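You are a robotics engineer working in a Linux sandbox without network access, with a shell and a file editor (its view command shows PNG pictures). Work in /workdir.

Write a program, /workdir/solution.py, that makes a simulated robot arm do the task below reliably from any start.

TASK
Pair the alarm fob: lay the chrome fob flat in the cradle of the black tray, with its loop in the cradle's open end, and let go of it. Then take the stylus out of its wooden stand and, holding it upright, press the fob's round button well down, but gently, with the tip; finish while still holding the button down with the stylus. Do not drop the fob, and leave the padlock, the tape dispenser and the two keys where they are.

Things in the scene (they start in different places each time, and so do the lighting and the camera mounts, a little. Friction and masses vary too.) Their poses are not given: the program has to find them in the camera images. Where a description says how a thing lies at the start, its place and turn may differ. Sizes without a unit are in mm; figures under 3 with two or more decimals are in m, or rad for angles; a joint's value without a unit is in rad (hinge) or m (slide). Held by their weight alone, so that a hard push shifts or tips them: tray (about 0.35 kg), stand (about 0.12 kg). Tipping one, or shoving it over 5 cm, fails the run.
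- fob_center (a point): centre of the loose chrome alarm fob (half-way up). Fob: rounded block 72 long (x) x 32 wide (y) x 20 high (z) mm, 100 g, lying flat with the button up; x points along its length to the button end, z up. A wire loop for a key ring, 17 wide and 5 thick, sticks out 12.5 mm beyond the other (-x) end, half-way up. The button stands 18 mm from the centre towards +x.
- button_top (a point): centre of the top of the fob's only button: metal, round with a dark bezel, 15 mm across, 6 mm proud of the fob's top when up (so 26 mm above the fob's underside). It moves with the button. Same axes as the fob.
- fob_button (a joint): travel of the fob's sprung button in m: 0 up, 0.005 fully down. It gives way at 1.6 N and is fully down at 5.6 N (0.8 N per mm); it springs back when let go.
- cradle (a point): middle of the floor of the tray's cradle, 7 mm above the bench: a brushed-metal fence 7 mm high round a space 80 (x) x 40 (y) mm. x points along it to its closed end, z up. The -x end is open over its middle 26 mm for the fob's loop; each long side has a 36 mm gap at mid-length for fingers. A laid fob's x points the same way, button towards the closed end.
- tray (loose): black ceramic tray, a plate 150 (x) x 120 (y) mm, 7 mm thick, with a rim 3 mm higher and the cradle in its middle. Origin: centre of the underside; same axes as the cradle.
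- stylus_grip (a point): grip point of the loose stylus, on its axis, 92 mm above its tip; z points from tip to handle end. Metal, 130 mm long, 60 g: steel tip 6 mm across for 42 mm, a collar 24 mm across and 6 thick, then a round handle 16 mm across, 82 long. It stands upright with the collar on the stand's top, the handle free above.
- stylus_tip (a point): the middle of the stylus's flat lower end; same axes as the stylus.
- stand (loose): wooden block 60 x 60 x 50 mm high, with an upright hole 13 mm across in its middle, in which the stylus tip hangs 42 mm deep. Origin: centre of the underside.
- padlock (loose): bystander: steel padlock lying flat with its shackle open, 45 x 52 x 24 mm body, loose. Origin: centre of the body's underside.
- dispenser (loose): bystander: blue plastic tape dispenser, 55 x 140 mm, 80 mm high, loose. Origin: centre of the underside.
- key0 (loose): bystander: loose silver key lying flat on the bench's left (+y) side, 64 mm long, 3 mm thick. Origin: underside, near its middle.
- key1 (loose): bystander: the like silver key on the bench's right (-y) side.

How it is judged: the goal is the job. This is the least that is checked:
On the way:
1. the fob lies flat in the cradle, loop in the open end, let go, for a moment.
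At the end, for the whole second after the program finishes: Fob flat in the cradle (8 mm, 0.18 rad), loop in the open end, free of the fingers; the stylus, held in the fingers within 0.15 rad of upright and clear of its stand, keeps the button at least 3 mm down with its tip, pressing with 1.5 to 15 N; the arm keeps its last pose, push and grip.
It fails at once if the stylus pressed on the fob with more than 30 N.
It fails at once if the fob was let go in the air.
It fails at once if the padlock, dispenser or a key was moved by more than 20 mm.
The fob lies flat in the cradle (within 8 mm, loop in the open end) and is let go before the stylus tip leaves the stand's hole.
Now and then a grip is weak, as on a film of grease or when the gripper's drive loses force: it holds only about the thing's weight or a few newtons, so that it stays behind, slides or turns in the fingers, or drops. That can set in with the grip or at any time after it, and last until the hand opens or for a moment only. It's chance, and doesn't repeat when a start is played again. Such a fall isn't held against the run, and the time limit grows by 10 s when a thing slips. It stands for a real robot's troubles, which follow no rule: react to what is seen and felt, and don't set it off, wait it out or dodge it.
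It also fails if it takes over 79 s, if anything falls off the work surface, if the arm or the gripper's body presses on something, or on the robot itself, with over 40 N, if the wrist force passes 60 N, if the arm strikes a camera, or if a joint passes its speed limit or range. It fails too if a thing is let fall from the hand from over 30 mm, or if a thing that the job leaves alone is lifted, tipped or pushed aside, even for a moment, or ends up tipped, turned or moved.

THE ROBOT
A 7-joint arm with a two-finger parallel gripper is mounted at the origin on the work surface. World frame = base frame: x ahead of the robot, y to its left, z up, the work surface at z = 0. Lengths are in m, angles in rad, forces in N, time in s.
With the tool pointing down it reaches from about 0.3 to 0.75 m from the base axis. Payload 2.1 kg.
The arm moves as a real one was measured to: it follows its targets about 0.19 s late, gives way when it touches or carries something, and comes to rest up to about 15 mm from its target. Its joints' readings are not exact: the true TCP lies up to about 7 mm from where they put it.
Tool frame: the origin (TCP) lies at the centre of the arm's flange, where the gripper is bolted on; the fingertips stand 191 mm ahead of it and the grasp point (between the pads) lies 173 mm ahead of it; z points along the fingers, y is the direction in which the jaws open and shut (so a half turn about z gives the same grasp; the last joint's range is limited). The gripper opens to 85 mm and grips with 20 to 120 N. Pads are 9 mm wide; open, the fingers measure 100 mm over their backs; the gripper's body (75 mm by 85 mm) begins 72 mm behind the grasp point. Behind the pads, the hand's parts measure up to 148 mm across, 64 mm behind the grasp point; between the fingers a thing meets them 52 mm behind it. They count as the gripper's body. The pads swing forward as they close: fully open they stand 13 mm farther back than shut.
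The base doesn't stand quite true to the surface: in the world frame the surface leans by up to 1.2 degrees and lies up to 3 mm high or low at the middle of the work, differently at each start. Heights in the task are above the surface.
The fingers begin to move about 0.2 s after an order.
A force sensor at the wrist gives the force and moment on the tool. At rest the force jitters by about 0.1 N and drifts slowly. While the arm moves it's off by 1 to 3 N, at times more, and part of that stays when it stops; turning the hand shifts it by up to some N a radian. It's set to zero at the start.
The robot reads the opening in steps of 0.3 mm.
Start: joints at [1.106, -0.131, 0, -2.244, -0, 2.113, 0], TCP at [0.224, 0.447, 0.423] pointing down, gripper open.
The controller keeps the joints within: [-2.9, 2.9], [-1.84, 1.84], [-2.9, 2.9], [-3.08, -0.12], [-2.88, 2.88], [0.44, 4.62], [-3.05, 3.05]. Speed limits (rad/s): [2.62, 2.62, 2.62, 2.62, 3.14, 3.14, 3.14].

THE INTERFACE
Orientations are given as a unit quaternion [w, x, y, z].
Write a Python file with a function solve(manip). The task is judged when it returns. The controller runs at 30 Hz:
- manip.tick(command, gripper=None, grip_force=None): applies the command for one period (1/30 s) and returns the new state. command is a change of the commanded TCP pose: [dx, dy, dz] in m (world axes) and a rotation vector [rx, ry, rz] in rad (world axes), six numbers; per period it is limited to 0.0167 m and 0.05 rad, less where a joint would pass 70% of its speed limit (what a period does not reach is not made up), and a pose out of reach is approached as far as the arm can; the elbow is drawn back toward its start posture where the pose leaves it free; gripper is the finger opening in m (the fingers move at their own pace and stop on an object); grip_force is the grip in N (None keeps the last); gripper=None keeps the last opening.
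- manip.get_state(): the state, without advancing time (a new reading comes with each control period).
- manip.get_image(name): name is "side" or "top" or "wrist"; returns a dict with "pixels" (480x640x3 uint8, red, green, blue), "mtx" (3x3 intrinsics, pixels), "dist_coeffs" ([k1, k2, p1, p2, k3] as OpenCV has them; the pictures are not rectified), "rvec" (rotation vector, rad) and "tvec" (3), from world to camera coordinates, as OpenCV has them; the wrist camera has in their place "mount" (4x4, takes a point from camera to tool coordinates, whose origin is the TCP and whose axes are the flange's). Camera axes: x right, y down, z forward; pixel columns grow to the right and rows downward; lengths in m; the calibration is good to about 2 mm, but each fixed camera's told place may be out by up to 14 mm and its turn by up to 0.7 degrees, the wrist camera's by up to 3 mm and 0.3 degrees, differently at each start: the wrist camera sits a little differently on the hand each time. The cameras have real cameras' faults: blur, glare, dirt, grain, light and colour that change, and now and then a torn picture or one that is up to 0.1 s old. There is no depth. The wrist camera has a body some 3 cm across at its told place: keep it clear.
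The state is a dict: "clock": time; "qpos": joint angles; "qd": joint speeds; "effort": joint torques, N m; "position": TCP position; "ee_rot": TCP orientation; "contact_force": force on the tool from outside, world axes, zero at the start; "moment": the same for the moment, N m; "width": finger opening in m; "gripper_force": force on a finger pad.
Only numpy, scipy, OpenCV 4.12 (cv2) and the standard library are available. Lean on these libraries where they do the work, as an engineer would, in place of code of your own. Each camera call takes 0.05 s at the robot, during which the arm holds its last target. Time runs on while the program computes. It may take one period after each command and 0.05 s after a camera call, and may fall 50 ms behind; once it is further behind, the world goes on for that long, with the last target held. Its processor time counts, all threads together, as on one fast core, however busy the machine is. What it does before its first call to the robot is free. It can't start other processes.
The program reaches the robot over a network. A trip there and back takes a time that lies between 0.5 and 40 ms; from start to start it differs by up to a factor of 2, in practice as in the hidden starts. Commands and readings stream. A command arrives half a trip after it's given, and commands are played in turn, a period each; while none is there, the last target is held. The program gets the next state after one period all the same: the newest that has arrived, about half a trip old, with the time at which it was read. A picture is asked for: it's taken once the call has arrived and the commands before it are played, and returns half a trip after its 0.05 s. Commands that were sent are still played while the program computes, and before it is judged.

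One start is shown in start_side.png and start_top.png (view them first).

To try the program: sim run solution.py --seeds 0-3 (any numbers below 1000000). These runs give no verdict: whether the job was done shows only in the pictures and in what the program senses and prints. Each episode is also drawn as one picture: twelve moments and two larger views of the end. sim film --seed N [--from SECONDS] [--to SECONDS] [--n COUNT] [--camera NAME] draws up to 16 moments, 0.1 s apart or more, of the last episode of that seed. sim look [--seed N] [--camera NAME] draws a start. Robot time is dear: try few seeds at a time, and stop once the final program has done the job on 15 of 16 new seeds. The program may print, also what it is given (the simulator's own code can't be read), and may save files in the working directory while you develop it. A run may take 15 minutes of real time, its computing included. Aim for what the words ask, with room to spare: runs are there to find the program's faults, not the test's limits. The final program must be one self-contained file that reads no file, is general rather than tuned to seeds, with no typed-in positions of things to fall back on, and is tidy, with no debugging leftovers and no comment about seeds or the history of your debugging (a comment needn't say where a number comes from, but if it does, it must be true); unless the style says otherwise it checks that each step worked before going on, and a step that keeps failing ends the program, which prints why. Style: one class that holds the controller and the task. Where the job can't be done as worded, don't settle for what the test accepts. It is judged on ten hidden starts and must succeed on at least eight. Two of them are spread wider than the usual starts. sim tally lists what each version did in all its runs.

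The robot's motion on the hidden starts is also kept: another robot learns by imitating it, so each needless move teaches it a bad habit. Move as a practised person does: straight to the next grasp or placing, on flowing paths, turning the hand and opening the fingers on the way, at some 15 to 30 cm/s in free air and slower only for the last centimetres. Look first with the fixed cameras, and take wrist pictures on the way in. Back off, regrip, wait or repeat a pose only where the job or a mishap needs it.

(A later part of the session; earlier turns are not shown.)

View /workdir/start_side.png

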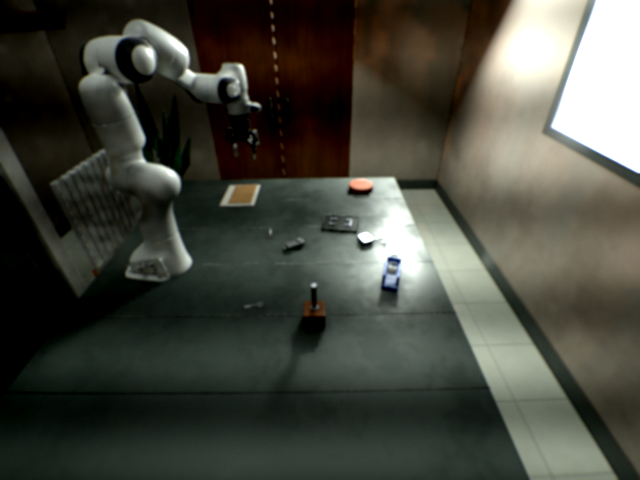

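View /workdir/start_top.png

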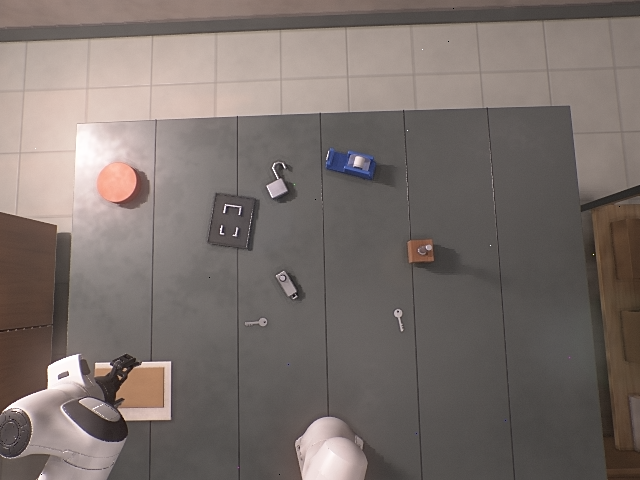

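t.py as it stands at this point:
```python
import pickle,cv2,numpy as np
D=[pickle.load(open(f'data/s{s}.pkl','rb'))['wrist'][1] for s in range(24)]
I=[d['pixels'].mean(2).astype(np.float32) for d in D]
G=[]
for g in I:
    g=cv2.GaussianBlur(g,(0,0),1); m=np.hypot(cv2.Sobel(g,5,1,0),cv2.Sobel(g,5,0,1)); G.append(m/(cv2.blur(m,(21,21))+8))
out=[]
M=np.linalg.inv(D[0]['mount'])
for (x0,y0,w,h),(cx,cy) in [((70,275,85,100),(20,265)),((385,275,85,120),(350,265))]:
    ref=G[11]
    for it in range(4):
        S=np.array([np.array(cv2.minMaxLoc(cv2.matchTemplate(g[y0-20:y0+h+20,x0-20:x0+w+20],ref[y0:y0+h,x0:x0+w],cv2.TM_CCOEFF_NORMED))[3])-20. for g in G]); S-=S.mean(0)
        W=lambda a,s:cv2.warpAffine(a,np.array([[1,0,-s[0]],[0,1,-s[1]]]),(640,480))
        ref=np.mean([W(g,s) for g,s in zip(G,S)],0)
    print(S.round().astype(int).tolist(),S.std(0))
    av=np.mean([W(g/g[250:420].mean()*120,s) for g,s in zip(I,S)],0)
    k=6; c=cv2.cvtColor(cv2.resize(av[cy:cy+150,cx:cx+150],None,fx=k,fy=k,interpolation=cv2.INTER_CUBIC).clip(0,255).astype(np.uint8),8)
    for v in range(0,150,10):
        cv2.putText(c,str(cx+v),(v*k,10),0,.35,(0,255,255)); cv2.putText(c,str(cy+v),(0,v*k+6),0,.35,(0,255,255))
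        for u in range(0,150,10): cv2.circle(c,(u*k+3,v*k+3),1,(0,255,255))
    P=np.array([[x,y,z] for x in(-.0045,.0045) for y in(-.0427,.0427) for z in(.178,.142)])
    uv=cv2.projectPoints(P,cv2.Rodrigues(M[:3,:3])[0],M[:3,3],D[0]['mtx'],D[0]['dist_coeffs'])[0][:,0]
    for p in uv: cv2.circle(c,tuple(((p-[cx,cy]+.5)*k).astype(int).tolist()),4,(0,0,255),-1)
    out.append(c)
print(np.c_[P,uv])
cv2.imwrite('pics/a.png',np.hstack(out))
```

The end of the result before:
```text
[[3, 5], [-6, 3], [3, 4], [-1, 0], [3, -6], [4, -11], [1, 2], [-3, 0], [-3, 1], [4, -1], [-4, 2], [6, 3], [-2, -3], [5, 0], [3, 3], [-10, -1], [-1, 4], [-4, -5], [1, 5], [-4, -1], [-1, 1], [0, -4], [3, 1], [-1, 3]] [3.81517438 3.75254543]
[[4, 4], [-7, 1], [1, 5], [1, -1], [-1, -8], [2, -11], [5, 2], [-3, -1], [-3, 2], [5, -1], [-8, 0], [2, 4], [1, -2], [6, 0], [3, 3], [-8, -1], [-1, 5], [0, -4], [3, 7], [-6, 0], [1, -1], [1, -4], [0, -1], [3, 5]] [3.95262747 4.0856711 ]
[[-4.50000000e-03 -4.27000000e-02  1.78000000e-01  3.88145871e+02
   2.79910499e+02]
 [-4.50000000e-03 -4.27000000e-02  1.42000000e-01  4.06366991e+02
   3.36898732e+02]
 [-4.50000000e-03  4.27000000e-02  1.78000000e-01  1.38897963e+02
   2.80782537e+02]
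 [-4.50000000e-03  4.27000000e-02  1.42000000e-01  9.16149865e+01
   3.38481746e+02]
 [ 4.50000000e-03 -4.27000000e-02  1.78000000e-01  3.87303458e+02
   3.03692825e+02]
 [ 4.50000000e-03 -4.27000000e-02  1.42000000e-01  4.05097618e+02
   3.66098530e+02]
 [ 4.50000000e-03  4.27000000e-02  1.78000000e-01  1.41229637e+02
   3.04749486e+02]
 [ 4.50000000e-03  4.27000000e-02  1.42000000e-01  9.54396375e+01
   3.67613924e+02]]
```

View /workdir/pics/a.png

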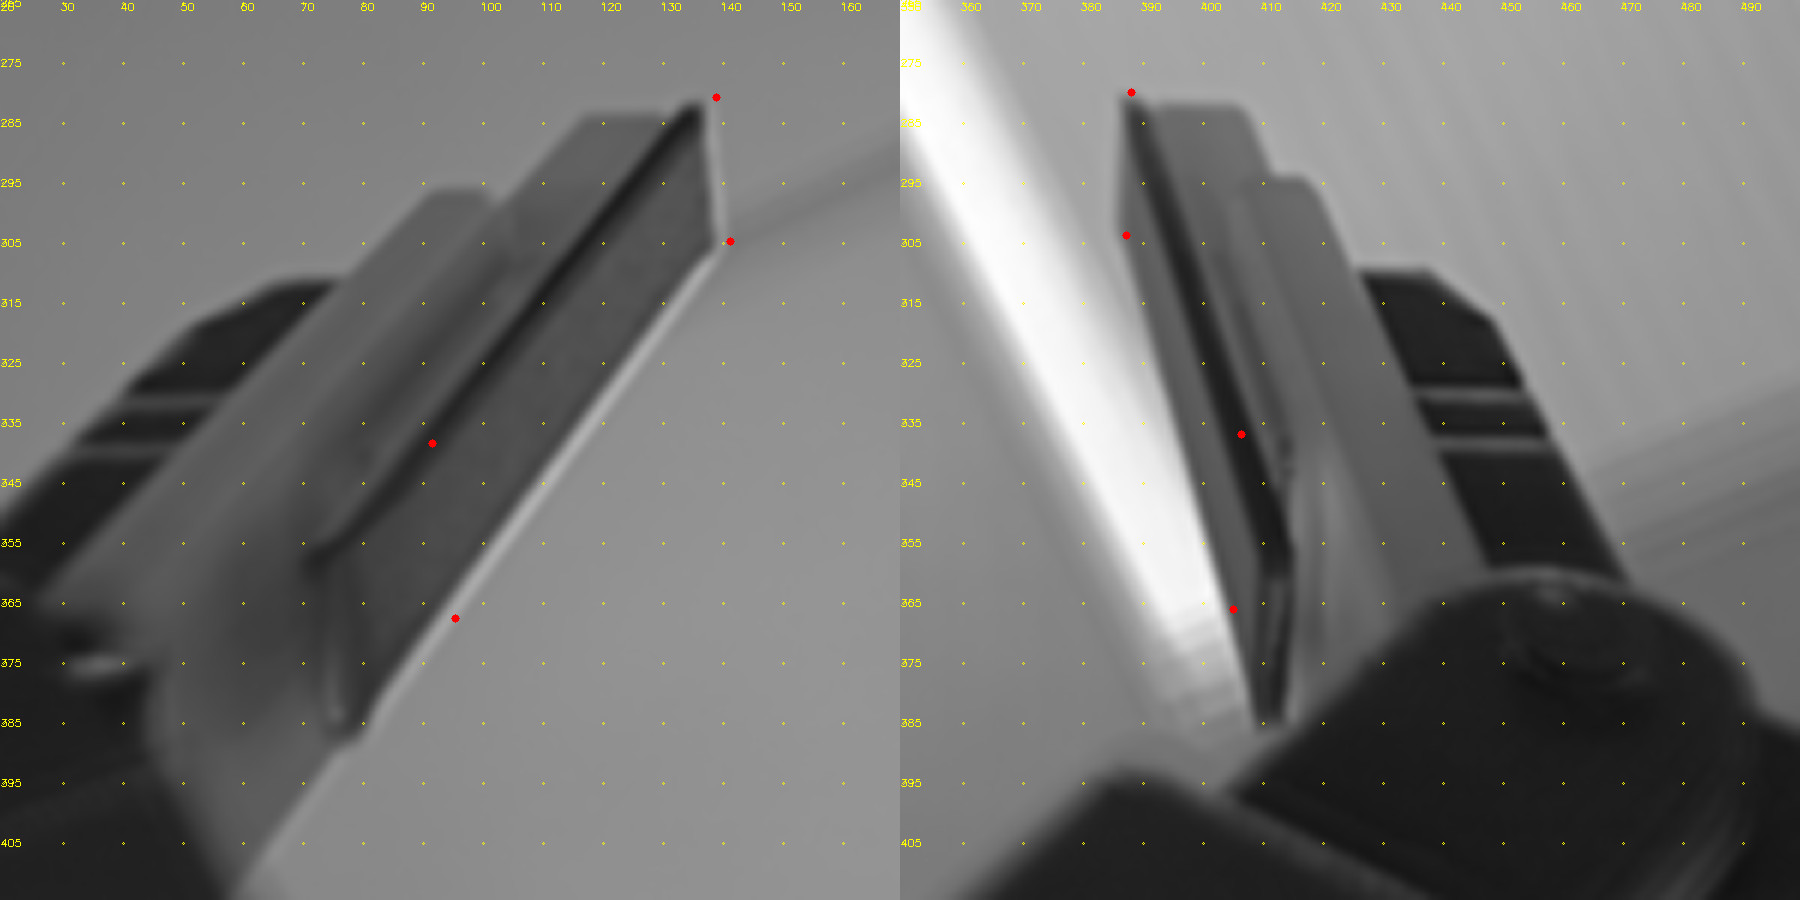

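```bash
cd /workdir; cat > t.py <<'E'
import pickle,cv2,numpy as np
from scipy.optimize import least_squares
d=pickle.load(open('data/s0.pkl','rb'))['wrist'][1]; M=np.linalg.inv(d['mount'])
pr=lambda P:cv2.projectPoints(np.array(P),cv2.Rodrigues(M[:3,:3])[0],M[:3,3],d['mtx'],d['dist_coeffs'])[0][:,0]
for l,r in [((80,386),(408,384)),((138,306),(385,304)),((136,281.5),(385.5,280)),((116,283.5),(406,282)),((104,296),(411,294)),((91,296),(417.5,294)),((77,311),(425,309.3)),((66,311),(437,309.3)),((51,318),(448,317)),((25,365),(449,363)),((20,349),(463.5,347))]:
    f=least_squares(lambda p:(pr([p,p*[1,-1,1]])-[l,r]).ravel(),[0,.04,.17]); print((f.x*1e3).round(1),f.fun.round(1))
E
python3 t.py
```

```text
[  1.9  41.4 130.5] [-0.  -0.3 -0.   0.3]
[  0.8  40.8 170.3] [-0.  -0.4 -0.   0.4]
[ -7.9  40.7 170.4] [-0.  -0.3 -0.   0.3]
[ -6.6  47.7 171.7] [-0.  -0.3 -0.   0.3]
[ -6.9  47.6 162.4] [-0.  -0.4 -0.   0.4]
[-10.4  48.1 155.5] [-0.  -0.4 -0.   0.4]
[ -9.5  48.8 148.1] [-0.  -0.2 -0.   0.2]
[ -8.9  52.4 149.2] [-0.  -0.2 -0.   0.2]
[ -9.   54.5 145. ] [ 0.   0.1  0.  -0.1]
[ -9.7  48.9 122.3] [ 0.  -0.6 -0.   0.6]
[ -9.2  54.4 129.8] [ 0.  -0.6 -0.   0.6]
```

```bash
cd /workdir; cat >> t.py <<'E'
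P=np.array([[.0045,.0427,.178],[.0045,-.0427,.178],[-.0045,.0427,.178],[-.0045,-.0427,.178]])
f=least_squares(lambda t:(pr(P+t)-[(138,306),(385,304),(136,281.5),(385.5,280)]).ravel(),[0,0,0]); t=f.x; print('shift',t*1e3,f.fun.round(1))
for l,r in [((80,386),(408,384)),((138,306),(385,304)),((136,281.5),(385.5,280)),((116,283.5),(406,282)),((104,296),(411,294)),((91,296),(417.5,294)),((77,311),(425,309.3)),((66,311),(437,309.3)),((51,318),(448,317)),((25,365),(449,363)),((20,349),(463.5,347))]:
    f=least_squares(lambda p:(pr([p+t,p*[1,-1,1]+t])-[l,r]).ravel(),[0,.04,.17]); print((f.x*1e3).round(1),f.fun.round(1))
E
python3 t.py | tail -12
```

```text
shift [ 0.02888575  0.90231121 -0.384994  ] [ 0.2 -0.6 -0.1  0.3 -0.2 -0.1  0.2  0.5]
[  5.7  43.4 136.2] [-0.  -0.3 -0.   0.3]
[  4.5  42.7 177.9] [-0.  -0.4 -0.   0.4]
[ -4.5  42.6 178.1] [-0.  -0.3 -0.   0.3]
[ -3.2  50.  179.4] [-0.  -0.3 -0.   0.3]
[ -3.5  49.9 169.6] [-0.  -0.4 -0.   0.4]
[ -7.2  50.4 162.4] [-0.  -0.4 -0.   0.4]
[ -6.2  51.1 154.6] [-0.  -0.2 -0.   0.2]
[ -5.6  55.  155.8] [-0.  -0.2 -0.   0.2]
[ -5.7  57.1 151.4] [ 0.   0.1  0.  -0.1]
[ -6.4  51.2 127.6] [ 0.  -0.6 -0.   0.6]
[ -5.9  57.  135.5] [ 0.  -0.6 -0.   0.6]
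```

```bash
cd /workdir; cat > p_vision.py <<'E'
"""Pair the alarm fob: lay it in the cradle, then hold its button down with the stylus.

The top camera finds the things roughly. On the way in to each of them the wrist camera fits an
edge model to it, and the hand's path is corrected while it moves. Setting down and pressing end
on the wrist force.

A pose is [x, y, z, yaw, pitch, roll] in m and rad. The hand's frame has its origin at the grasp
point, x along the tool's x and z towards the wrist, so it is level when the fingers point down.
"""
from collections import deque
from types import SimpleNamespace

import cv2
import numpy as np
from scipy.spatial.transform import Rotation

cv2.setNumThreads(1)

MM = 0.001


# ---------------------------------------------------------------------------------- geometry

def wrap(angle):
    return (angle + np.pi) % (2 * np.pi) - np.pi


def matrix(pose):
    """4x4 transform of a pose."""
    frame = np.eye(4)
    frame[:3, :3] = Rotation.from_euler("ZYX", pose[3:]).as_matrix()
    frame[:3, 3] = pose[:3]
    return frame


def pose_of(frame):
    return np.r_[frame[:3, 3], Rotation.from_matrix(frame[:3, :3]).as_euler("ZYX")]


def apply(frame, points):
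    return np.asarray(points) @ frame[:3, :3].T + frame[:3, 3]


def level(x, y, z, yaw=0.0):
    return np.array([x, y, z, yaw, 0.0, 0.0])


# ------------------------------------------------------------------------------ edge models
# One row per edge point: position, direction, polarity and how far off the edge may appear.
# Polarity +1: brighter to the left of the direction, seen from above; -1: darker; 0: either.

def polyline(corners, polarity, slack, step=3.0):
    """Edge points along straight lines; all lengths in mm."""
    rows = []
    corners = np.array(corners, float)
    for a, b in zip(corners, corners[1:]):
        length = np.linalg.norm(b - a)
        count = max(1, round(length / step))
        for share in (np.arange(count) + 0.5) / count:
            rows.append([*(a + share * (b - a)) * MM, *(b - a) / length, polarity, slack * MM])
    return np.array(rows)


def rectangle(x0, x1, y0, y1, z, polarity, slack, step=3.0):
    corners = [(x0, y0, z), (x1, y0, z), (x1, y1, z), (x0, y1, z), (x0, y0, z)]
    return polyline(corners, polarity, slack, step)


def circle(x, z, radius, polarity, slack, count=24):
    angles = np.linspace(0, 2 * np.pi, count + 1)
    radius = radius / np.cos(np.pi / count)
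    corners = [(x + radius * np.cos(a), radius * np.sin(a), z) for a in angles]
    return polyline(corners, polarity, slack, step=np.inf)


def mirrored(edges):
    """The edges together with their mirror image in y."""
    return np.vstack([edges, edges * [1, -1, 1, -1, 1, -1, 1, 1]])


GREY, BLUE, WOOD = (0.33, 0.34, 0.33), (0.0, 0.0, 1.0), (1.0, 0.0, -1.0)

# Origins: the middle of the underside for fob, tray and stand; the tip for the stylus.
FOB = SimpleNamespace(colour=GREY, edges=np.vstack([
    circle(18, 26, 7.4, 1, 0.25),
    circle(18, 20.5, 10.0, -1, 0.25),
    rectangle(-34.5, 34.5, -14.5, 14.5, 19, 1, 1.0),
    polyline([(-40, 8, 11), (-48, 8, 11), (-48, -8, 11), (-40, -8, 11)], 1, 0.5, 2),
    polyline([(-40, -4, 11), (-44, -4, 11), (-44, 4, 11), (-40, 4, 11)], 1, 0.5, 2)]))
TRAY = SimpleNamespace(colour=GREY, edges=np.vstack([
    mirrored(polyline([(44, 0, 14), (44, 24, 14), (18, 24, 14), (18, 20, 14), (40, 20, 14),
                       (40, 0, 14)], 1, 0.3)),
    mirrored(polyline([(-18, 24, 14), (-44, 24, 14), (-44, 13, 14), (-40, 13, 14),
                       (-40, 20, 14), (-18, 20, 14), (-18, 24, 14)], 1, 0.3)),
    rectangle(-75, 75, -60, 60, 10, 0, 0.7, 10)]))
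STAND = SimpleNamespace(colour=WOOD, edges=rectangle(-30, 30, -30, 30, 50, 1, 0.4))
STYLUS = SimpleNamespace(colour=BLUE, edges=np.vstack([
    circle(0, 130, 7.9, 1, 0.3), circle(0, 48, 11.8, 1, 0.5)]))
# The outline of the fully open fingers, in the hand's frame.
FINGERS = SimpleNamespace(colour=GREY, edges=mirrored(np.vstack([
    polyline([(5.7, -43.4, 36.8), (4.5, -42.7, -5)], 0, 0.4),
    polyline([(4.5, -42.7, -5), (-4.5, -42.7, -5), (-3.2, -50, -6.4)], 0, 0.3, 1.5),
    polyline([(-3.2, -50, -6.4), (-3.5, -49.9, 3.4)], 0, 0.4),
    polyline([(-7.2, -50.4, 10.6), (-6.4, -51.2, 45.4)], 0, 0.4),
    polyline([(-6.2, -51.1, 18.4), (-5.6, -55, 17.2), (-5.7, -57.1, 21.6), (-5.9, -57, 37.5)],
             0, 0.3, 1.5)])))


# ----------------------------------------------------------------------------------- vision

def make_view(image, to_camera):
    """A picture with the transform that takes points into its camera's frame."""
    return SimpleNamespace(pixels=image["pixels"], mtx=np.asarray(image["mtx"], float),
                           dist=np.asarray(image["dist_coeffs"], float), to_camera=to_camera,
                           eye=np.linalg.inv(to_camera)[:3, 3])


def project(view, points):
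    return cv2.projectPoints(apply(view.to_camera, points), np.zeros(3), np.zeros(3),
                             view.mtx, view.dist)[0][:, 0]


def sample(image, spots):
    return cv2.remap(image, spots.astype(np.float32), None, cv2.INTER_LINEAR)


def gradients(image, blur):
    image = cv2.GaussianBlur(image, (0, 0), blur)
    return cv2.Sobel(image, cv2.CV_32F, 1, 0) / 8, cv2.Sobel(image, cv2.CV_32F, 0, 1) / 8


def fit_edges(view, model, guess, spread, search=0.0, hidden=None, turns=(0.0,)):
    """Fit a model's pose to a picture; returns the pose and the share of its edges found.

    spread says how far each part of the guess may be off, search how far to look for the thing
    sideways, turns which changes of yaw to try, and hidden(points) which points can't be seen.
    """
    guess, spread = np.array(guess, float), np.array(spread, float)
    pose, edges = guess.copy(), model.edges
    height, width = view.pixels.shape[:2]

    def outline(pose):
        frame = matrix(pose)
        spots = project(view, apply(frame, edges[:, :3]))
        along = project(view, apply(frame, edges[:, :3] + MM * edges[:, 3:6])) - spots
        along /= np.linalg.norm(along, axis=1, keepdims=True) + 1e-9
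        return spots, np.c_[along[:, 1], -along[:, 0]]

    def motion(pose, spots):
        """How the spots move with each part of the pose."""
        moved = [project(view, apply(matrix(pose + d), edges[:, :3])) for d in np.eye(6) * 1e-4]
        return np.stack([(m - spots) / 1e-4 for m in moved], axis=-1)

    def strength(field, spots, normals):
        slope = (sample(field[0], spots) * normals[:, :1] + sample(field[1], spots) * normals[:, 1:])
        return np.where(edges[:, 6:7] == 0, np.abs(slope), slope * edges[:, 6:7])

    spots, _ = outline(pose)
    keep = np.all((spots > 4) & (spots < [width - 4, height - 4]), axis=1)
    if hidden is not None:
        keep &= ~hidden(apply(matrix(pose), edges[:, :3]))
    if keep.sum() < 15:
        return pose, 0.0
    edges, spots = edges[keep], spots[keep]
    scale = view.mtx[0, 0] / apply(view.to_camera @ matrix(pose), edges[:, :3])[:, 2].mean()
    margin = search * scale + 25
    low = np.maximum(spots.min(0) - margin, 0).astype(int)
    high = np.minimum(spots.max(0) + margin, [width, height]).astype(int)
    image = view.pixels[low[1]:high[1], low[0]:high[0]].astype(np.float32)
    image = cv2.transform(image, np.array([model.colour]))

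    if search:
        field = gradients(image, 1.8)
        size = cv2.magnitude(*field)
        size += 3 * np.median(size[::4, ::4]) + 0.2
        field = field[0] / size, field[1] / size
        steps = np.arange(-search * scale, search * scale + 1, 2.5)
        shifts = np.stack(np.meshgrid(steps, steps), axis=-1).reshape(-1, 2).astype(np.float32)
        trials = []
        for turn in turns:
            trial = pose + level(0, 0, 0, turn)
            spots, normals = outline(trial)
            score = strength(field, (spots - low).astype(np.float32)[:, None] + shifts,
                             normals.astype(np.float32)).mean(0)
            trials.append((score.max(), trial, spots, shifts[score.argmax()]))
        _, pose, spots, shift = max(trials, key=lambda trial: trial[0])
        pose[:2] += np.linalg.solve(motion(pose, spots)[:, :, :2].mean(0), shift)

    field = gradients(image, 0.9)
    noise = 2.5 * np.median(cv2.magnitude(*field)[::4, ::4]) + 0.3
    slack = edges[:, 7] * scale
    for reach in (6.0, 4.0, 2.5, 2.0):
        spots, normals = outline(pose)
        window = reach + slack
        offsets = np.linspace(-1, 1, 25) * window[:, None]
        profile = strength(field, spots[:, None] - low + offsets[..., None] * normals[:, None],
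                           normals)
        rated = np.sqrt(np.maximum(profile, 0)) * (1 - 0.4 * np.linspace(-1, 1, 25) ** 2)
        peaks = (profile[:, 1:-1] >= profile[:, :-2]) & (profile[:, 1:-1] > profile[:, 2:])
        rows, best = np.arange(len(edges)), (rated[:, 1:-1] * peaks).argmax(1) + 1
        before, peak, after = (profile[rows, best + k] for k in (-1, 0, 1))
        found = peaks[rows, best - 1] & (peak > noise)
        fraction = 0.5 * (before - after) / np.minimum(before - 2 * peak + after, -1e-6)
        miss = offsets[rows, best] + np.clip(fraction, -1, 1) * window / 12
        jacobian = np.einsum("ni,nij->nj", normals, motion(pose, spots))
        change = np.zeros(6)
        for _ in range(5):
            left = miss - jacobian @ change
            weight = found / (slack ** 2 + left ** 2) / 3
            change = np.linalg.solve(jacobian.T * weight @ jacobian + np.diag(spread ** -2),
                                     jacobian.T * weight @ miss + (guess - pose) / spread ** 2)
        pose = pose + change
    left = miss - jacobian @ change
    if DEBUG is not None: DEBUG.append((edges, spots, normals, miss, left, found, scale))  #DBG
    return pose, float(np.mean(found & (np.abs(left) < 0.5 + 1.5 * slack)))
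DEBUG = None  #DBG


def box(x, y, length, width):
    return (np.abs(x) < length / 2) & (np.abs(y) < width / 2)


def fob_pattern(x, y):
    radius = np.hypot(x - 18, y)
    body = box(x, y, 72, 32) + 0.7 * (box(x + 42, y, 12.5, 17) & ~box(x + 40, y, 8, 8))
    return np.where(radius < 7.5, 1.4, np.where(radius < 11, -0.8, body))


def tray_pattern(x, y):
    fence = box(x, y, 88, 48) & ~box(x, y, 80, 40) & (np.abs(x) > 18) & ((x > 0) | (np.abs(y) > 13))
    return fence - 0.25 * box(x, y, 150, 120)


def stand_pattern(x, y):
    return box(x, y, 60, 60) - 0.7 * (np.hypot(x, y) < 12)


CELL = 2 * MM


def detail(plan):
    return cv2.GaussianBlur(plan, (0, 0), 0.7) - cv2.GaussianBlur(plan, (0, 0), 6)


def templates(pattern, half, yaws, prepare):
    """The pattern (a function of x and y in mm) drawn at each yaw, half cells to each side."""
    x, y = np.meshgrid(*[(np.arange(-4 * half, 4 * half + 4) - 1.5) * CELL / MM / 4] * 2)
    drawn = [pattern(np.cos(a) * x + np.sin(a) * y, np.cos(a) * y - np.sin(a) * x) for a in yaws]
    return SimpleNamespace(half=half, yaws=yaws, images=[
        prepare(cv2.resize(d.astype(np.float32), (2 * half + 1,) * 2, interpolation=cv2.INTER_AREA))
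        for d in drawn])


FOB.height, TRAY.height, STAND.height = 20 * MM, 14 * MM, 50 * MM
FOB.templates = templates(fob_pattern, 27, np.arange(36) * np.pi / 18, detail)
TRAY.templates = templates(tray_pattern, 35, np.arange(40) * np.pi / 20, detail)
STAND.templates = templates(stand_pattern, 30, np.arange(9) * np.pi / 18, np.copy)


def plan_view(view, area, z):
    """The picture as a map of the level z; area is (x0, x1, y0, y1), columns run along x."""
    to_cells = np.array([[CELL, 0, area[0]], [0, CELL, area[2]], [0, 0, z], [0, 0, 1]])
    size = int((area[1] - area[0]) / CELL), int((area[3] - area[2]) / CELL)
    maps = cv2.initUndistortRectifyMap(view.mtx, view.dist, np.linalg.inv(view.to_camera[:3] @ to_cells),
                                       np.eye(3), size, cv2.CV_32FC1)
    return cv2.remap(view.pixels, *maps, cv2.INTER_LINEAR,
                     borderMode=cv2.BORDER_REPLICATE).astype(np.float32)


def find(view, model, area, floor=0.0):
    """Search an area for a thing that stands at height floor; returns its pose and the match."""
    plan = plan_view(view, area, floor + model.height)
    if model.colour == WOOD:
        plan = cv2.GaussianBlur((plan[..., 0] - plan[..., 2]) / (plan.sum(2) + 60), (0, 0), 1)
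    else:
        plan = detail(plan.mean(2))
    bank = model.templates
    scores = np.array([cv2.matchTemplate(plan, t, cv2.TM_CCOEFF_NORMED) for t in bank.images])
    k, row, column = np.unravel_index(scores.argmax(), scores.shape)
    near = scores[:, max(row - 1, 0):row + 2, max(column - 1, 0):column + 2].max(axis=(1, 2))
    before, peak, after = near.take([k - 1, k, k + 1], mode="wrap")
    yaw = bank.yaws[k] + bank.yaws[1] * 0.5 * (before - after) / min(before - 2 * peak + after, -1e-6)
    return level(area[0] + (column + bank.half) * CELL, area[2] + (row + bank.half) * CELL,
                 floor, wrap(yaw)), float(peak)
E
cat > t.py <<'E'
import pickle,time
import p_vision as V
from p_vision import *
np.set_printoptions(precision=1,suppress=True,linewidth=200)
H=np.diag([1.,-1,-1,1]); H[2,3]=.173
def draw(view,dbg,k=3,size=(130,130)):
    im=cv2.resize(view.pixels[:,:,::-1],None,fx=k,fy=k,interpolation=cv2.INTER_CUBIC)
    for e,sp,n,miss,left,found,sc in dbg:
        for s,nn,m,l,f in zip(sp,n,miss,left,found):
            cv2.circle(im,tuple(((s+(m-l)*nn+.5)*k).astype(int).tolist()),2,(0,255,0) if f else (0,0,255),-1)
    c=(dbg[0][1].mean(0)*k).astype(int)
    return cv2.getRectSubPix(im,(size[0]*k,size[1]*k),tuple(map(float,c)))
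def calib(im):
    v=make_view(im,np.linalg.inv(im['mount'])@H)
    return fit_edges(v,FINGERS,np.zeros(6),[2e-3,2e-3,2e-3,4e-3,1e-4,1e-4],search=.005)
if __name__=='__main__':
  for s in range(24):
    d=pickle.load(open(f'data/s{s}.pkl','rb')); print(s,[(p[:4]*1e3,round(q,2)) for p,q in map(calib,d['wrist'])])
  rows=[]
  for s in [0,2,11,18]:
    d=pickle.load(open(f'data/e{s}.pkl','rb')); top=d['top']
    T=np.eye(4); T[:3,:3]=cv2.Rodrigues(top['rvec'])[0]; T[:3,3]=top['tvec']; tv=make_view(top,T)
    c,_=calib(d['pics'][0][1]); row=[]
    for tag,im,s0,s1 in d['pics'][1:]:
        m=dict(fob=FOB,tray=TRAY,stand=STAND)[tag]; g,q=find(tv,m,(.22,.82,-.48,.48))
        F=np.eye(4); F[:3,:3]=Rotation.from_quat(np.roll(s1['ee_rot'],-1)).as_matrix(); F[:3,3]=s1['position']
        v=make_view(im,np.linalg.inv(im['mount'])@H@matrix(c)@np.linalg.inv(F@H))
        V.DEBUG=[]; t=time.time(); p,q=fit_edges(v,m,g,[.02,.02,.008,.1,.012,.012],search=.03); t=time.time()-t
        print(s,tag,g[:4]*1e3,p*1e3,round(q,2),round(t,3))
        if tag=='stand':
            p2,q=fit_edges(v,STYLUS,p+level(0,0,.008),[.002,.002,.001,1e-4,.012,.012]); print('    stylus',p2*1e3,q)
        if tag=='fob':
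            e,sp,n,miss,left,found,sc=V.DEBUG[0]; print('    res',[round(np.median(left[a:b])/sc*1e3,2) for a,b in[(0,24),(24,48),(48,114),(114,130),(130,138)]])
        row.append(draw(v,V.DEBUG,size=(150,160)))
    rows.append(np.hstack([row[i] for i in(1,2,4,6)]))
  cv2.imwrite('pics/a.png',np.vstack(rows))
E
python3 t.py | sed 's/np.float64//g;s/array//g'
```

View /workdir/pics/a.png

```text
0 [(([ 1.7,  0.6,  0.3, -0.2]), 0.88), (([ 1.8,  0.6,  0.2, -0.2]), 0.86)]
1 [(([ 0.9, -2.6,  0.3,  0.3]), 0.97), (([ 0.9, -2.6,  0.3,  0.2]), 0.97)]
2 [(([ 1.9, -0.2, -0.2, -1.5]), 0.96), (([ 1.9, -0.2, -0.2, -1.6]), 0.94)]
3 [(([-0.7, -0.5,  2.1, -1.2]), 0.89), (([-0.8, -0.5,  2.2, -1.1]), 0.89)]
4 [(([-1. , -0.6, -1.5, -0.2]), 0.87), (([-1. , -0.6, -1.6,  0.2]), 0.89)]
5 [(([-2.5,  0.2, -1.6, -2.8]), 0.98), (([-2.5,  0.2, -1.6, -2.8]), 0.98)]
6 [(([-0.2,  0.3,  2.1,  2.2]), 0.99), (([-0.2,  0.3,  2.1,  2.1]), 0.99)]
7 [(([ 0.2, -1.3,  0.5,  0.8]), 0.93), (([ 0.2, -1.3,  0.4,  0.9]), 0.95)]
8 [(([ 0.8, -1.5,  0.3, -2.6]), 0.94), (([ 0.8, -1.5,  0.2, -3. ]), 0.95)]
9 [(([-0.2,  0.7,  0.3, -0.9]), 1.0), (([-0.2,  0.7,  0.3, -0.7]), 1.0)]
10 [(([ 1.5, -2.5, -1.2,  1.8]), 0.98), (([ 1.5, -2.5, -1.1,  1.8]), 0.98)]
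11 [(([ 2.1,  0.3, -1.3, -1.6]), 1.0), (([ 2.1,  0.3, -1.3, -1.7]), 1.0)]
12 [(([-1.3, -0.8,  1.7, -0.7]), 0.98), (([-1.3, -0.8,  1.7, -0.6]), 0.97)]
13 [(([-0.1,  1. ,  0.7, -2.4]), 0.99), (([-0.1,  1. ,  0.7, -2.4]), 0.98)]
14 [(([ 1. ,  0.2,  0.1, -0.6]), 0.99), (([ 1. ,  0.2,  0.1, -0.6]), 0.99)]
15 [(([-0.7, -3.3,  1.5, -1.4]), 0.96), (([-0.7, -3.3,  1.5, -1.4]), 0.96)]
16 [(([ 1.3, -1. ,  1.1, -2. ]), 0.98), (([ 1.3, -1. ,  1.1, -2.1]), 0.98)]
17 [(([-2.1, -1.2,  1.6, -2.1]), 0.99), (([-2.1, -1.2,  1.6, -2.1]), 0.99)]
18 [(([ 1.4, -0.1,  1.5, -2.3]), 0.98), (([ 1.4, -0.1,  1.5, -2.3]), 0.98)]
19 [(([ 0.3, -2.2, -0.3, -2.8]), 1.0), (([ 0.3, -2.2, -0.2, -2.8]), 1.0)]
20 [(([-0.3, -0.4,  1.4,  1.7]), 0.89), (([-0.3, -0.4,  1.4,  1.5]), 0.89)]
21 [(([-1.1, -0.5,  0.2, -0.6]), 0.99), (([-1.1, -0.5,  0.2, -0.6]), 0.99)]
22 [(([ 0.9, -0.2, -1.1,  2.2]), 0.99), (([ 0.9, -0.2, -1.1,  2.2]), 1.0)]
23 [(([ 0.4, -0.3,  2.1, -2.5]), 0.99), (([ 0.4, -0.3,  2.1, -2.5]), 0.99)]
0 fob [  466.      6.      0.  -2065.6] [  462.7     3.6    12.  -2062.      2.5     2.8] 0.97 0.009
    res [(-0.2), (0.36), (-0.66), (0.06), (-0.38)]
0 fob [  466.      6.      0.  -2065.6] [  462.1     4.6    10.4 -2060.3     2.8     2.6] 0.96 0.011
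    res [(-0.1), (0.27), (-0.89), (-0.12), (-0.23)]
0 fob [  466.      6.      0.  -2065.6] [  461.8     5.1     9.2 -2059.1     5.7     4.5] 0.96 0.012
    res [(-0.04), (0.24), (-0.76), (-0.06), (0.12)]
0 tray [ 664.  -280.     0.   204.8] [ 663.6 -279.3    3.3  218.2   -2.6  -11.3] 0.56 0.011
0 tray [ 664.  -280.     0.   204.8] [ 663.2 -280.3    2.5  213.8   -6.5   -0.7] 0.51 0.016
0 stand [616.  234.    0.  719.7] [611.6 234.1   3.9 696.2  -5.8   6. ] 0.72 0.007
    stylus [613.4 237.4  12.5 696.2  -3.6   6.4] 0.7083333333333334
0 stand [616.  234.    0.  719.7] [611.7 233.3  -0.  706.9  -0.8  -0.1] 0.64 0.008
    stylus [613.8 237.    8.2 706.9  -2.6  -1.9] 0.5833333333333334
2 fob [456.   88.    0.  110.9] [449.   86.2   0.6  83.5  -2.7   0.2] 0.96 0.009
    res [(-0.02), (-0.23), (0.09), (0.15), (0.68)]
2 fob [456.   88.    0.  110.9] [447.9  87.1   2.4  84.1  -0.6   0.7] 0.91 0.012
    res [(0.15), (-0.09), (0.34), (0.08), (0.6)]
2 fob [456.   88.    0.  110.9] [447.4  87.3   2.7  86.5  -0.6   0.6] 0.94 0.013
    res [(0.24), (-0.1), (0.39), (0.13), (0.26)]
2 tray [ 634.  -234.     0.  -464.5] [ 627.  -232.4    2.8 -460.    -2.4    5.9] 0.87 0.012
2 tray [ 634.  -234.     0.  -464.5] [ 626.4 -232.8    2.1 -463.    -0.5    5.2] 0.85 0.016
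2 stand [538.  266.    0.  958.2] [534.  270.3   6.9 875.9  -2.   -0.4] 0.94 0.007
    stylus [534.7 270.6  14.7 875.9 -18.8  -2.2] 0.9166666666666666
2 stand [538.  266.    0.  958.2] [533.8 270.4   6.6 876.4  -3.1  -1.3] 0.93 0.007
    stylus [534.3 270.8  14.2 876.4 -19.7  -0.7] 0.875
11 fob [422.  100.    0.  522.9] [444.3 103.   -2.9 504.   -3.4  -1.4] 0.96 0.009
    res [(0.1), (-0.01), (-0.08), (-0.03), (0.22)]
11 fob [422.  100.    0.  522.9] [444.1 104.   -3.8 504.6  -0.5  -1.7] 0.96 0.011
    res [(0.06), (-0.04), (0.04), (0.04), (0.4)]
11 fob [422.  100.    0.  522.9] [444.  104.3  -4.2 504.8   1.   -1.7] 0.94 0.013
    res [(0.17), (-0.1), (0.16), (0.09), (0.52)]
11 tray [ 634.   264.     0.  -348.7] [ 655.6  270.4    1.7 -380.5  -13.6    2.4] 0.71 0.012
11 tray [ 634.   264.     0.  -348.7] [ 655.   270.5    1.2 -380.3  -11.7   -1.9] 0.67 0.016
11 stand [ 474.  -342.     0.    65.3] [ 494.6 -349.3    4.8   38.8   -7.     3.6] 0.9 0.006
    stylus [ 495.  -349.2   12.3   38.8  -16.7  -11.4] 0.875
11 stand [ 474.  -342.     0.    65.3] [ 494.6 -349.     4.2   41.4   -6.4    3. ] 0.9 0.008
    stylus [ 495.  -349.    11.5   41.4  -15.    -9.5] 0.875
18 fob [ 526.   -64.     0.  2253.3] [ 528.6  -72.9    2.  2241.8    8.2    1.4] 0.96 0.009
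    res [(0.14), (-0.21), (0.75), (-0.11), (1.1)]
18 fob [ 526.   -64.     0.  2253.3] [ 528.5  -72.2    1.4 2242.     9.8    2. ] 0.97 0.011
    res [(0.15), (-0.3), (0.76), (-0.11), (-0.49)]
18 fob [ 526.   -64.     0.  2253.3] [ 528.6  -72.2    1.  2245.5   11.9    0.3] 0.86 0.013
    res [(0.11), (-0.33), (0.78), (-0.25), (-1.03)]
18 tray [650.  188.    0.   94.4] [651.6 185.4   7.1  84.8   0.7   6.5] 0.63 0.012
18 tray [650.  188.    0.   94.4] [654.4 185.1   2.   98.8  -4.7  10.7] 0.55 0.016
18 stand [ 484.  -282.     0.   396.4] [ 488.8 -298.7    4.8  380.4   -1.    -2.3] 0.72 0.007
    stylus [ 489.2 -298.6   12.4  380.4  -16.6  -11.4] 0.7916666666666666
18 stand [ 484.  -282.     0.   396.4] [ 488.6 -298.1    4.7  381.2    0.6   -1.7] 0.85 0.007
    stylus [ 489.  -297.9   12.1  381.2  -15.5   -8.8] 0.7083333333333334
```

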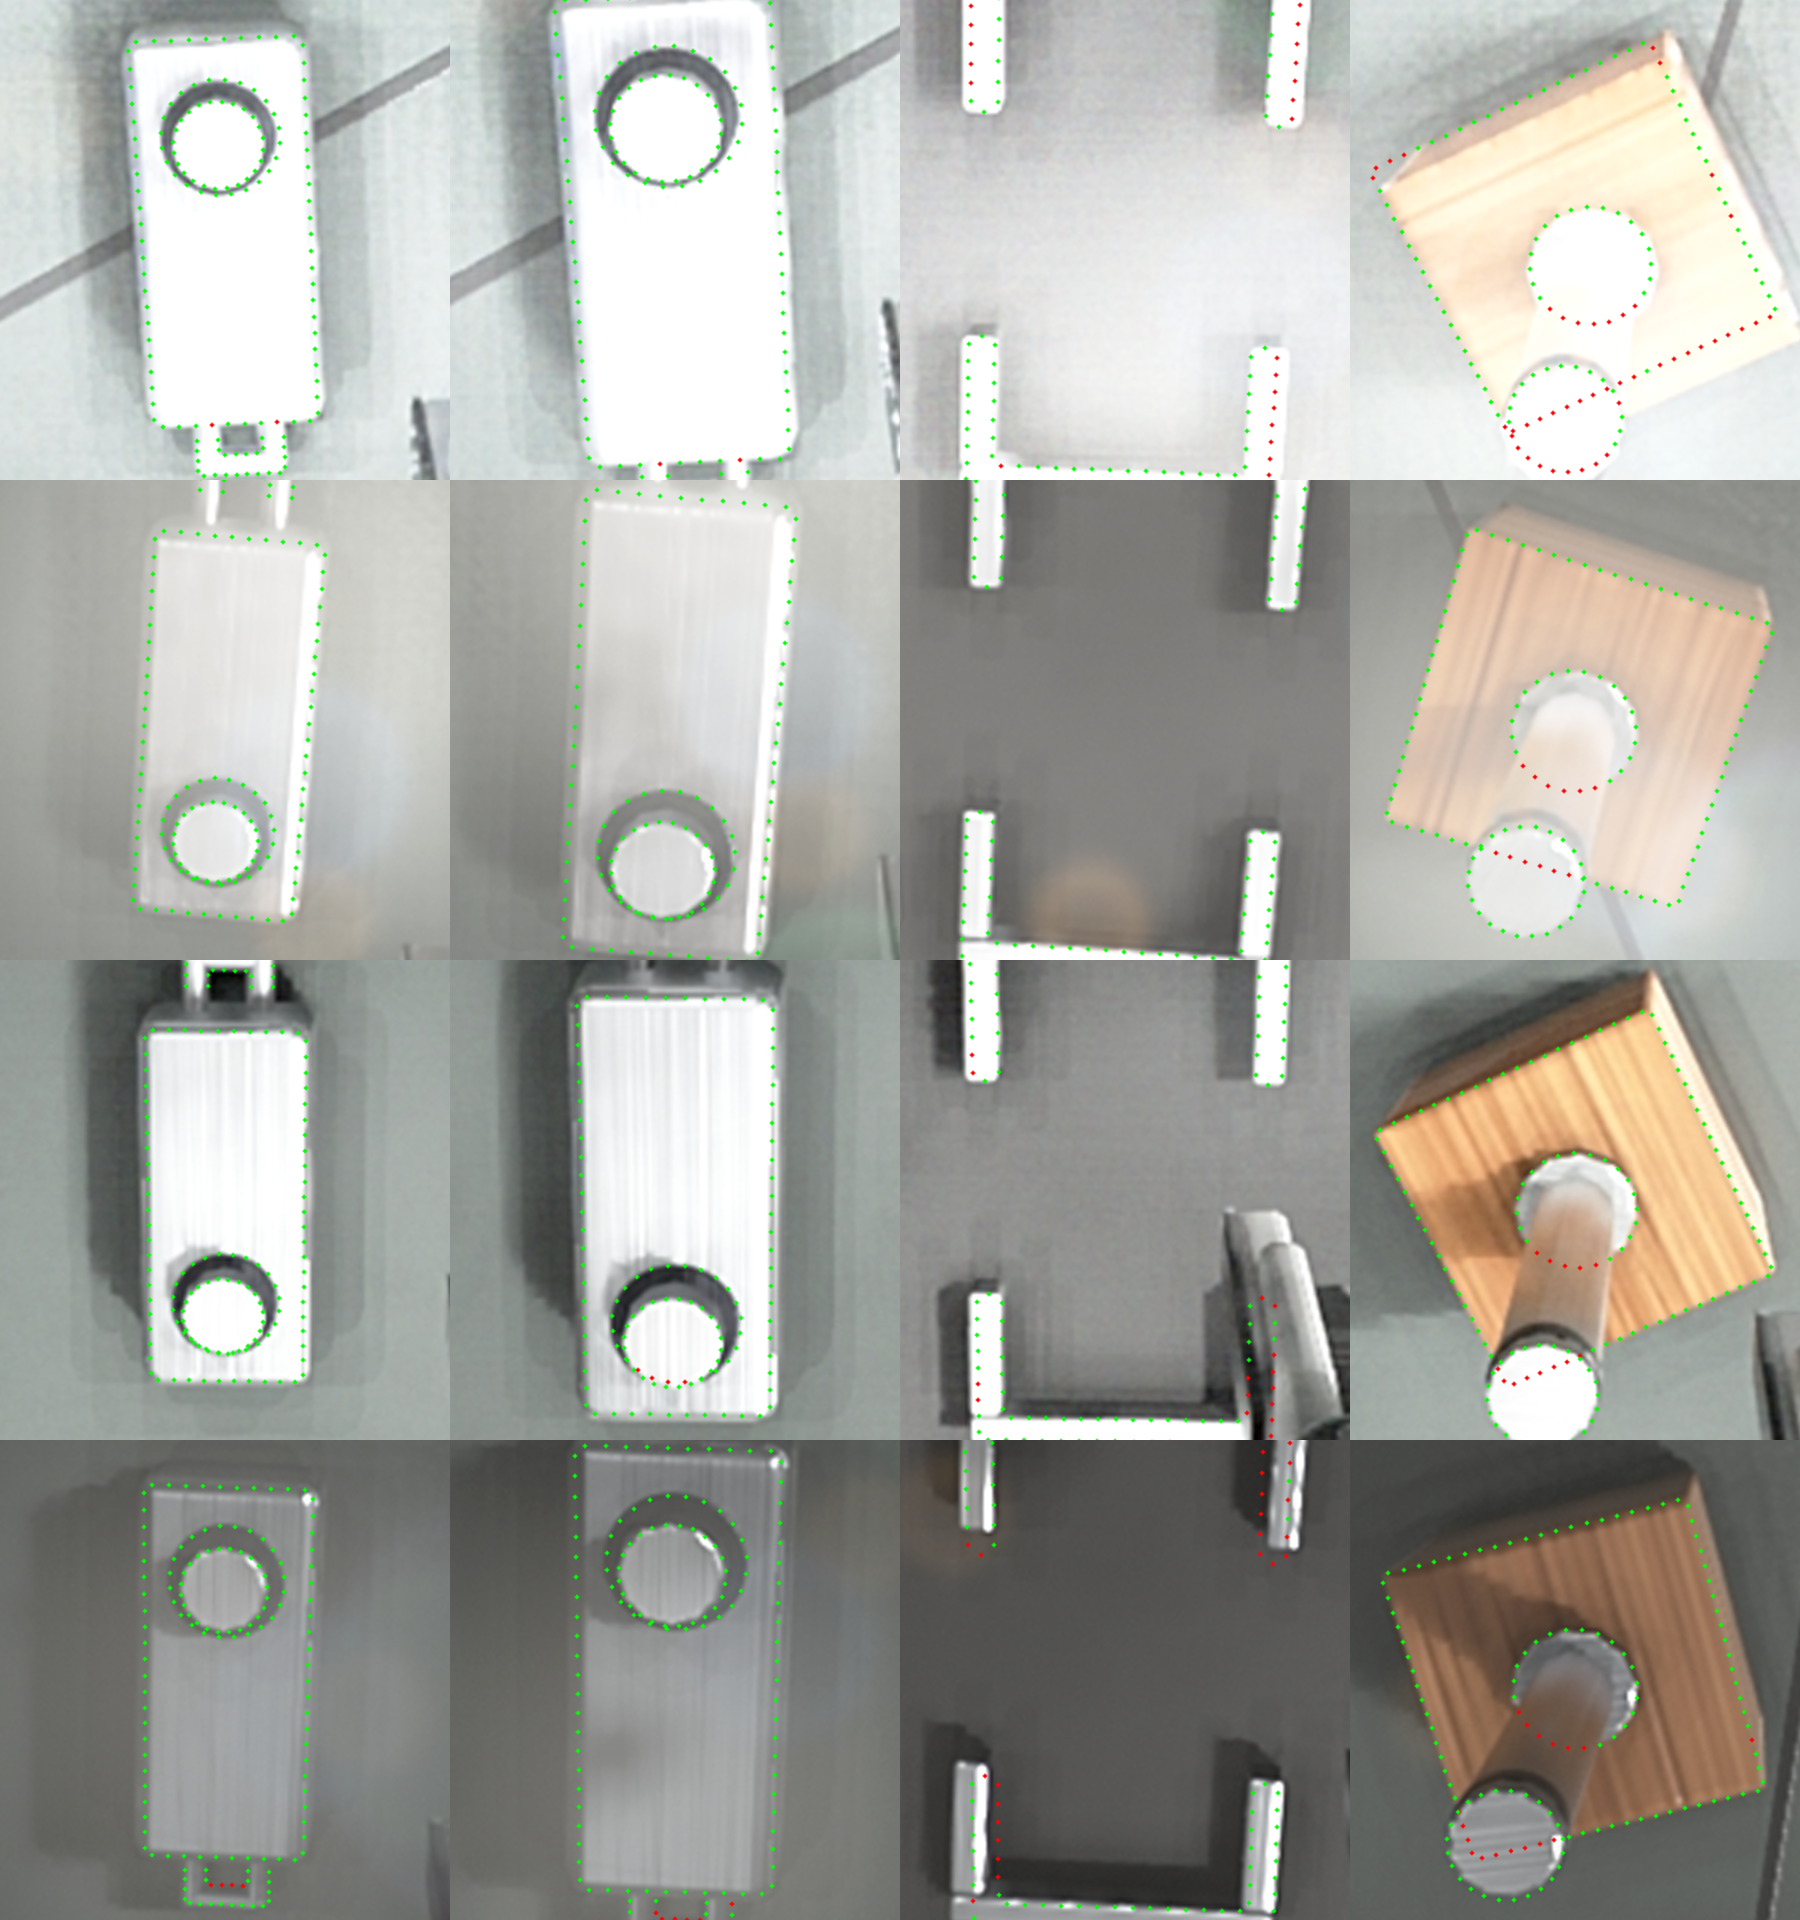

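```bash
cd /workdir; python3 - <<'E'
s=open('p_vision.py').read()
a=s.index("GREY, BLUE, WOOD"); b=s.index("# The outline of the fully")
s=s[:a]+'''def behind_rod(points, eye, start, end, radius):
    """Which points a rod from start to end hides from the eye."""
    shares = np.linspace(0, 1, 30)[:, None]
    centres = np.asarray(start) + shares * np.subtract(end, start) - eye
    rays = points - eye
    distance = np.linalg.norm(rays, axis=1, keepdims=True)
    along = rays / distance @ centres.T
    return np.any((along < distance) & ((centres ** 2).sum(1) - along ** 2 < radius ** 2), axis=1)


def stand_hides(points, eye):
    """The stand's far bottom edges, and what lies behind the stylus."""
    faces_eye = np.any((np.abs(points[:, :2]) > 29.9 * MM) & (np.sign(points[:, :2]) * eye[:2] > 45 * MM),
                       axis=1)
    return ((points[:, 2] < MM) & ~faces_eye
            | behind_rod(points, eye, (0, 0, 64 * MM), (0, 0, 138 * MM), 9 * MM))


def stylus_hides(points, eye):
    """What lies behind the handle."""
    return (points[:, 2] < 125 * MM) & behind_rod(points, eye, (0, 0, 54 * MM), (0, 0, 125 * MM), 8 * MM)


def thing(edges, colour=GREY, hides=None):
    """A model: its edges, the mix of colours they show best in, and which it hides itself."""
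    return SimpleNamespace(edges=np.vstack(edges), colour=colour, hides=hides)


# Origins: the middle of the underside for fob, tray and stand; the tip for the stylus.
FOB = thing([
    circle(18, 26, 7.4, 1, 0.25),
    circle(18, 20.5, 10.0, -1, 0.25),
    rectangle(-34.5, 34.5, -14.5, 14.5, 19, 1, 1.0),
    polyline([(-40, 8, 11), (-48, 8, 11), (-48, -8, 11), (-40, -8, 11)], 1, 0.5, 2),
    polyline([(-40, -4, 11), (-44, -4, 11), (-44, 4, 11), (-40, 4, 11)], 1, 0.5, 2)])
TRAY = thing([
    mirrored(polyline([(45, 0, 14), (45, 25, 14), (18, 25, 14), (18, 20, 14), (40, 20, 14),
                       (40, 0, 14)], 1, 0.3)),
    mirrored(polyline([(-18, 25, 14), (-45, 25, 14), (-45, 13, 14), (-40, 13, 14),
                       (-40, 20, 14), (-18, 20, 14), (-18, 25, 14)], 1, 0.3)),
    rectangle(-75, 75, -60, 60, 10, 0, 0.7, 10)])
STAND = thing([rectangle(-30, 30, -30, 30, 50, 1, 0.4), rectangle(-30, 30, -30, 30, 0, 1, 0.6, 5),
               circle(0, 56, 11.8, -1, 0.9)], WOOD, stand_hides)
STYLUS = thing([circle(0, 130, 7.9, 1, 0.3), circle(0, 48, 11.8, 1, 0.5)], BLUE, stylus_hides)
'''+s[b:]
s=s.replace("def behind_rod","GREY, BLUE, WOOD = (0.33, 0.34, 0.33), (0.0, 0.0, 1.0), (1.0, 0.0, -1.0)\n\n\ndef behind_rod",1)
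s=s.replace("FINGERS = SimpleNamespace(colour=GREY, edges=mirrored(np.vstack([","FINGERS = thing([mirrored(np.vstack([").replace("0, 0.3, 1.5)])))","0, 0.3, 1.5)]))])")
s=s.replace("box(x, y, 88, 48)","box(x, y, 90, 50)")
s=s.replace("""    if keep.sum() < 15""","""    if model.hides is not None:
        keep &= ~model.hides(edges[:, :3], apply(np.linalg.inv(matrix(pose)), view.eye))
    if keep.sum() < 15""")
s=s.replace("""    slack = edges[:, 7] * scale
""","""    slack = edges[:, 7] * scale
    # Two more unknowns: bright parts bloom, and a rounded edge shows further in or out.
    swell = np.c_[edges[:, 6] * 0.7, (edges[:, 7] >= MM) * 1.5 * slack]
    stiffness = np.r_[spread ** -2, 1, 1]
""")
s=s.replace("""        jacobian = np.einsum("ni,nij->nj", normals, motion(pose, spots))
        change = np.zeros(6)
""","""        jacobian = np.c_[np.einsum("ni,nij->nj", normals, motion(pose, spots)), swell]
        change = np.zeros(8)
""").replace("""np.diag(spread ** -2),
                                     jacobian.T * weight @ miss + (guess - pose) / spread ** 2)
        pose = pose + change""","""np.diag(stiffness),
                                     jacobian.T * weight @ miss + stiffness * np.r_[guess - pose, 0, 0])
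        pose = pose + change[:6]""")
s=s.replace("hidden=None, turns=(0.0,)):","hidden=None, variants=(0.0,)):").replace("turns which changes of yaw to try","variants which changes of pose to try").replace("for turn in turns:\n            trial = pose + level(0, 0, 0, turn)","for variant in variants:\n            trial = pose + variant")
open('p_vision.py','w').write(s)
E
sed -i 's/for s in range(24):/for s in range(0):/; s/search=.03)/search=.03,variants=[level(0,0,0,a) for a in (-.06,0,.06)])/' t.py; cp t.py tv.py; python3 t.py | sed 's/np.float64//g;s/array//g' | grep -v res
```

```text
0 fob [  466.      6.      0.  -2065.6] [  463.6     4.4     8.2 -2058.9     9.6     2.8] 0.99 0.017
0 fob [  466.      6.      0.  -2065.6] [  462.7     5.2     8.1 -2057.1     9.7     5.2] 0.96 0.026
0 fob [  466.      6.      0.  -2065.6] [  462.3     5.6     7.8 -2056.6    10.7     5. ] 0.95 0.03
0 tray [ 664.  -280.     0.   204.7] [ 663.8 -279.8    3.1  217.2   -7.9    0.9] 0.99 0.026
0 tray [ 664.  -280.     0.   204.7] [ 662.9 -280.     3.3  217.8   -8.     0.5] 0.97 0.04
0 stand [616.  234.    0.  719.7] [615.  236.4   4.7 692.2   8.   -4.5] 0.61 0.013
    stylus [614.1 237.5  12.7 692.2 -10.9   1.3] 1.0
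0 stand [616.  234.    0.  719.7] [614.5 234.7  -3.  705.5   8.   -5.9] 0.66 0.015
    stylus [615.1 237.6   5.3 705.5   1.5   3.9] 0.7073170731707317
2 fob [456.   88.    0.  110.9] [448.7  86.2   1.8  83.3  -5.   -0.4] 0.98 0.016
2 fob [456.   88.    0.  110.9] [447.7  87.1   3.3  84.3  -3.7  -0.2] 0.94 0.024
2 fob [456.   88.    0.  110.9] [447.3  87.4   2.9  89.8  -2.8   1.8] 0.96 0.027
2 tray [ 634.  -234.     0.  -464.9] [ 628.  -233.2   -1.2 -458.1   -9.6   10.6] 0.92 0.026
2 tray [ 634.  -234.     0.  -464.9] [ 627.3 -233.4   -1.  -458.1   -7.5   12.1] 0.97 0.039
2 stand [538.  266.    0.  958.2] [534.4 270.    5.8 875.6  -2.2  -4.7] 1.0 0.013
    stylus [534.7 270.6  13.8 875.6 -18.6  -0.9] 1.0
2 stand [538.  266.    0.  958.2] [534.3 270.    5.8 875.9  -2.9  -8.8] 1.0 0.016
    stylus [534.4 270.6  13.8 875.9 -19.7  -1.5] 1.0
11 fob [422.  100.    0.  522.9] [444.4 103.   -3.1 504.7  -3.7  -1.3] 0.96 0.016
11 fob [422.  100.    0.  522.9] [443.9 104.   -3.3 505.2  -2.1  -2.2] 0.98 0.023
11 fob [422.  100.    0.  522.9] [443.9 104.3  -3.9 505.9  -0.7  -1.9] 0.96 0.027
11 tray [ 634.   264.     0.  -349.8] [ 656.1  270.2    0.2 -379.9  -14.2   -1.3] 0.99 0.024
11 tray [ 634.   264.     0.  -349.8] [ 655.5  270.1   -0.  -379.2  -12.9   -2.1] 0.9 0.037
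11 stand [ 474.  -342.     0.    65.3] [ 495.2 -348.8    5.3   43.7  -20.8    8.5] 1.0 0.013
    stylus [ 495.1 -348.9   13.2   43.7  -19.8   -9.8] 1.0
11 stand [ 474.  -342.     0.    65.3] [ 495.2 -348.8    4.3   45.5  -18.7    4.5] 1.0 0.016
    stylus [ 494.9 -348.8   12.1   45.5  -17.3   -9.1] 1.0
18 fob [ 526.   -64.     0.  2253.3] [ 528.4  -72.7    3.7 2239.5   10.1    0.9] 0.97 0.017
18 fob [ 526.   -64.     0.  2253.3] [ 528.2  -71.8    3.2 2239.8   12.     1.3] 0.93 0.024
18 fob [ 526.   -64.     0.  2253.3] [ 528.1  -71.3    3.4 2242.2   10.8    1.1] 0.91 0.028
18 tray [650.  188.    0.   93.3] [650.8 184.6   7.7  64.8 -19.4  -0.4] 0.98 0.026
18 tray [650.  188.    0.   93.3] [650.3 184.8   7.8  64.8 -17.4   1.4] 0.95 0.038
18 stand [ 484.  -282.     0.   396.4] [ 489.5 -298.6    4.8  381.6  -15.2   -3.8] 0.8 0.013
    stylus [ 489.1 -298.4   12.6  381.6  -19.6  -11.6] 1.0
18 stand [ 484.  -282.     0.   396.4] [ 489.3 -297.9    4.8  382.8  -13.4   -5.4] 0.95 0.016
    stylus [ 489.  -297.8   12.6  382.8  -18.9  -10.4] 1.0
```

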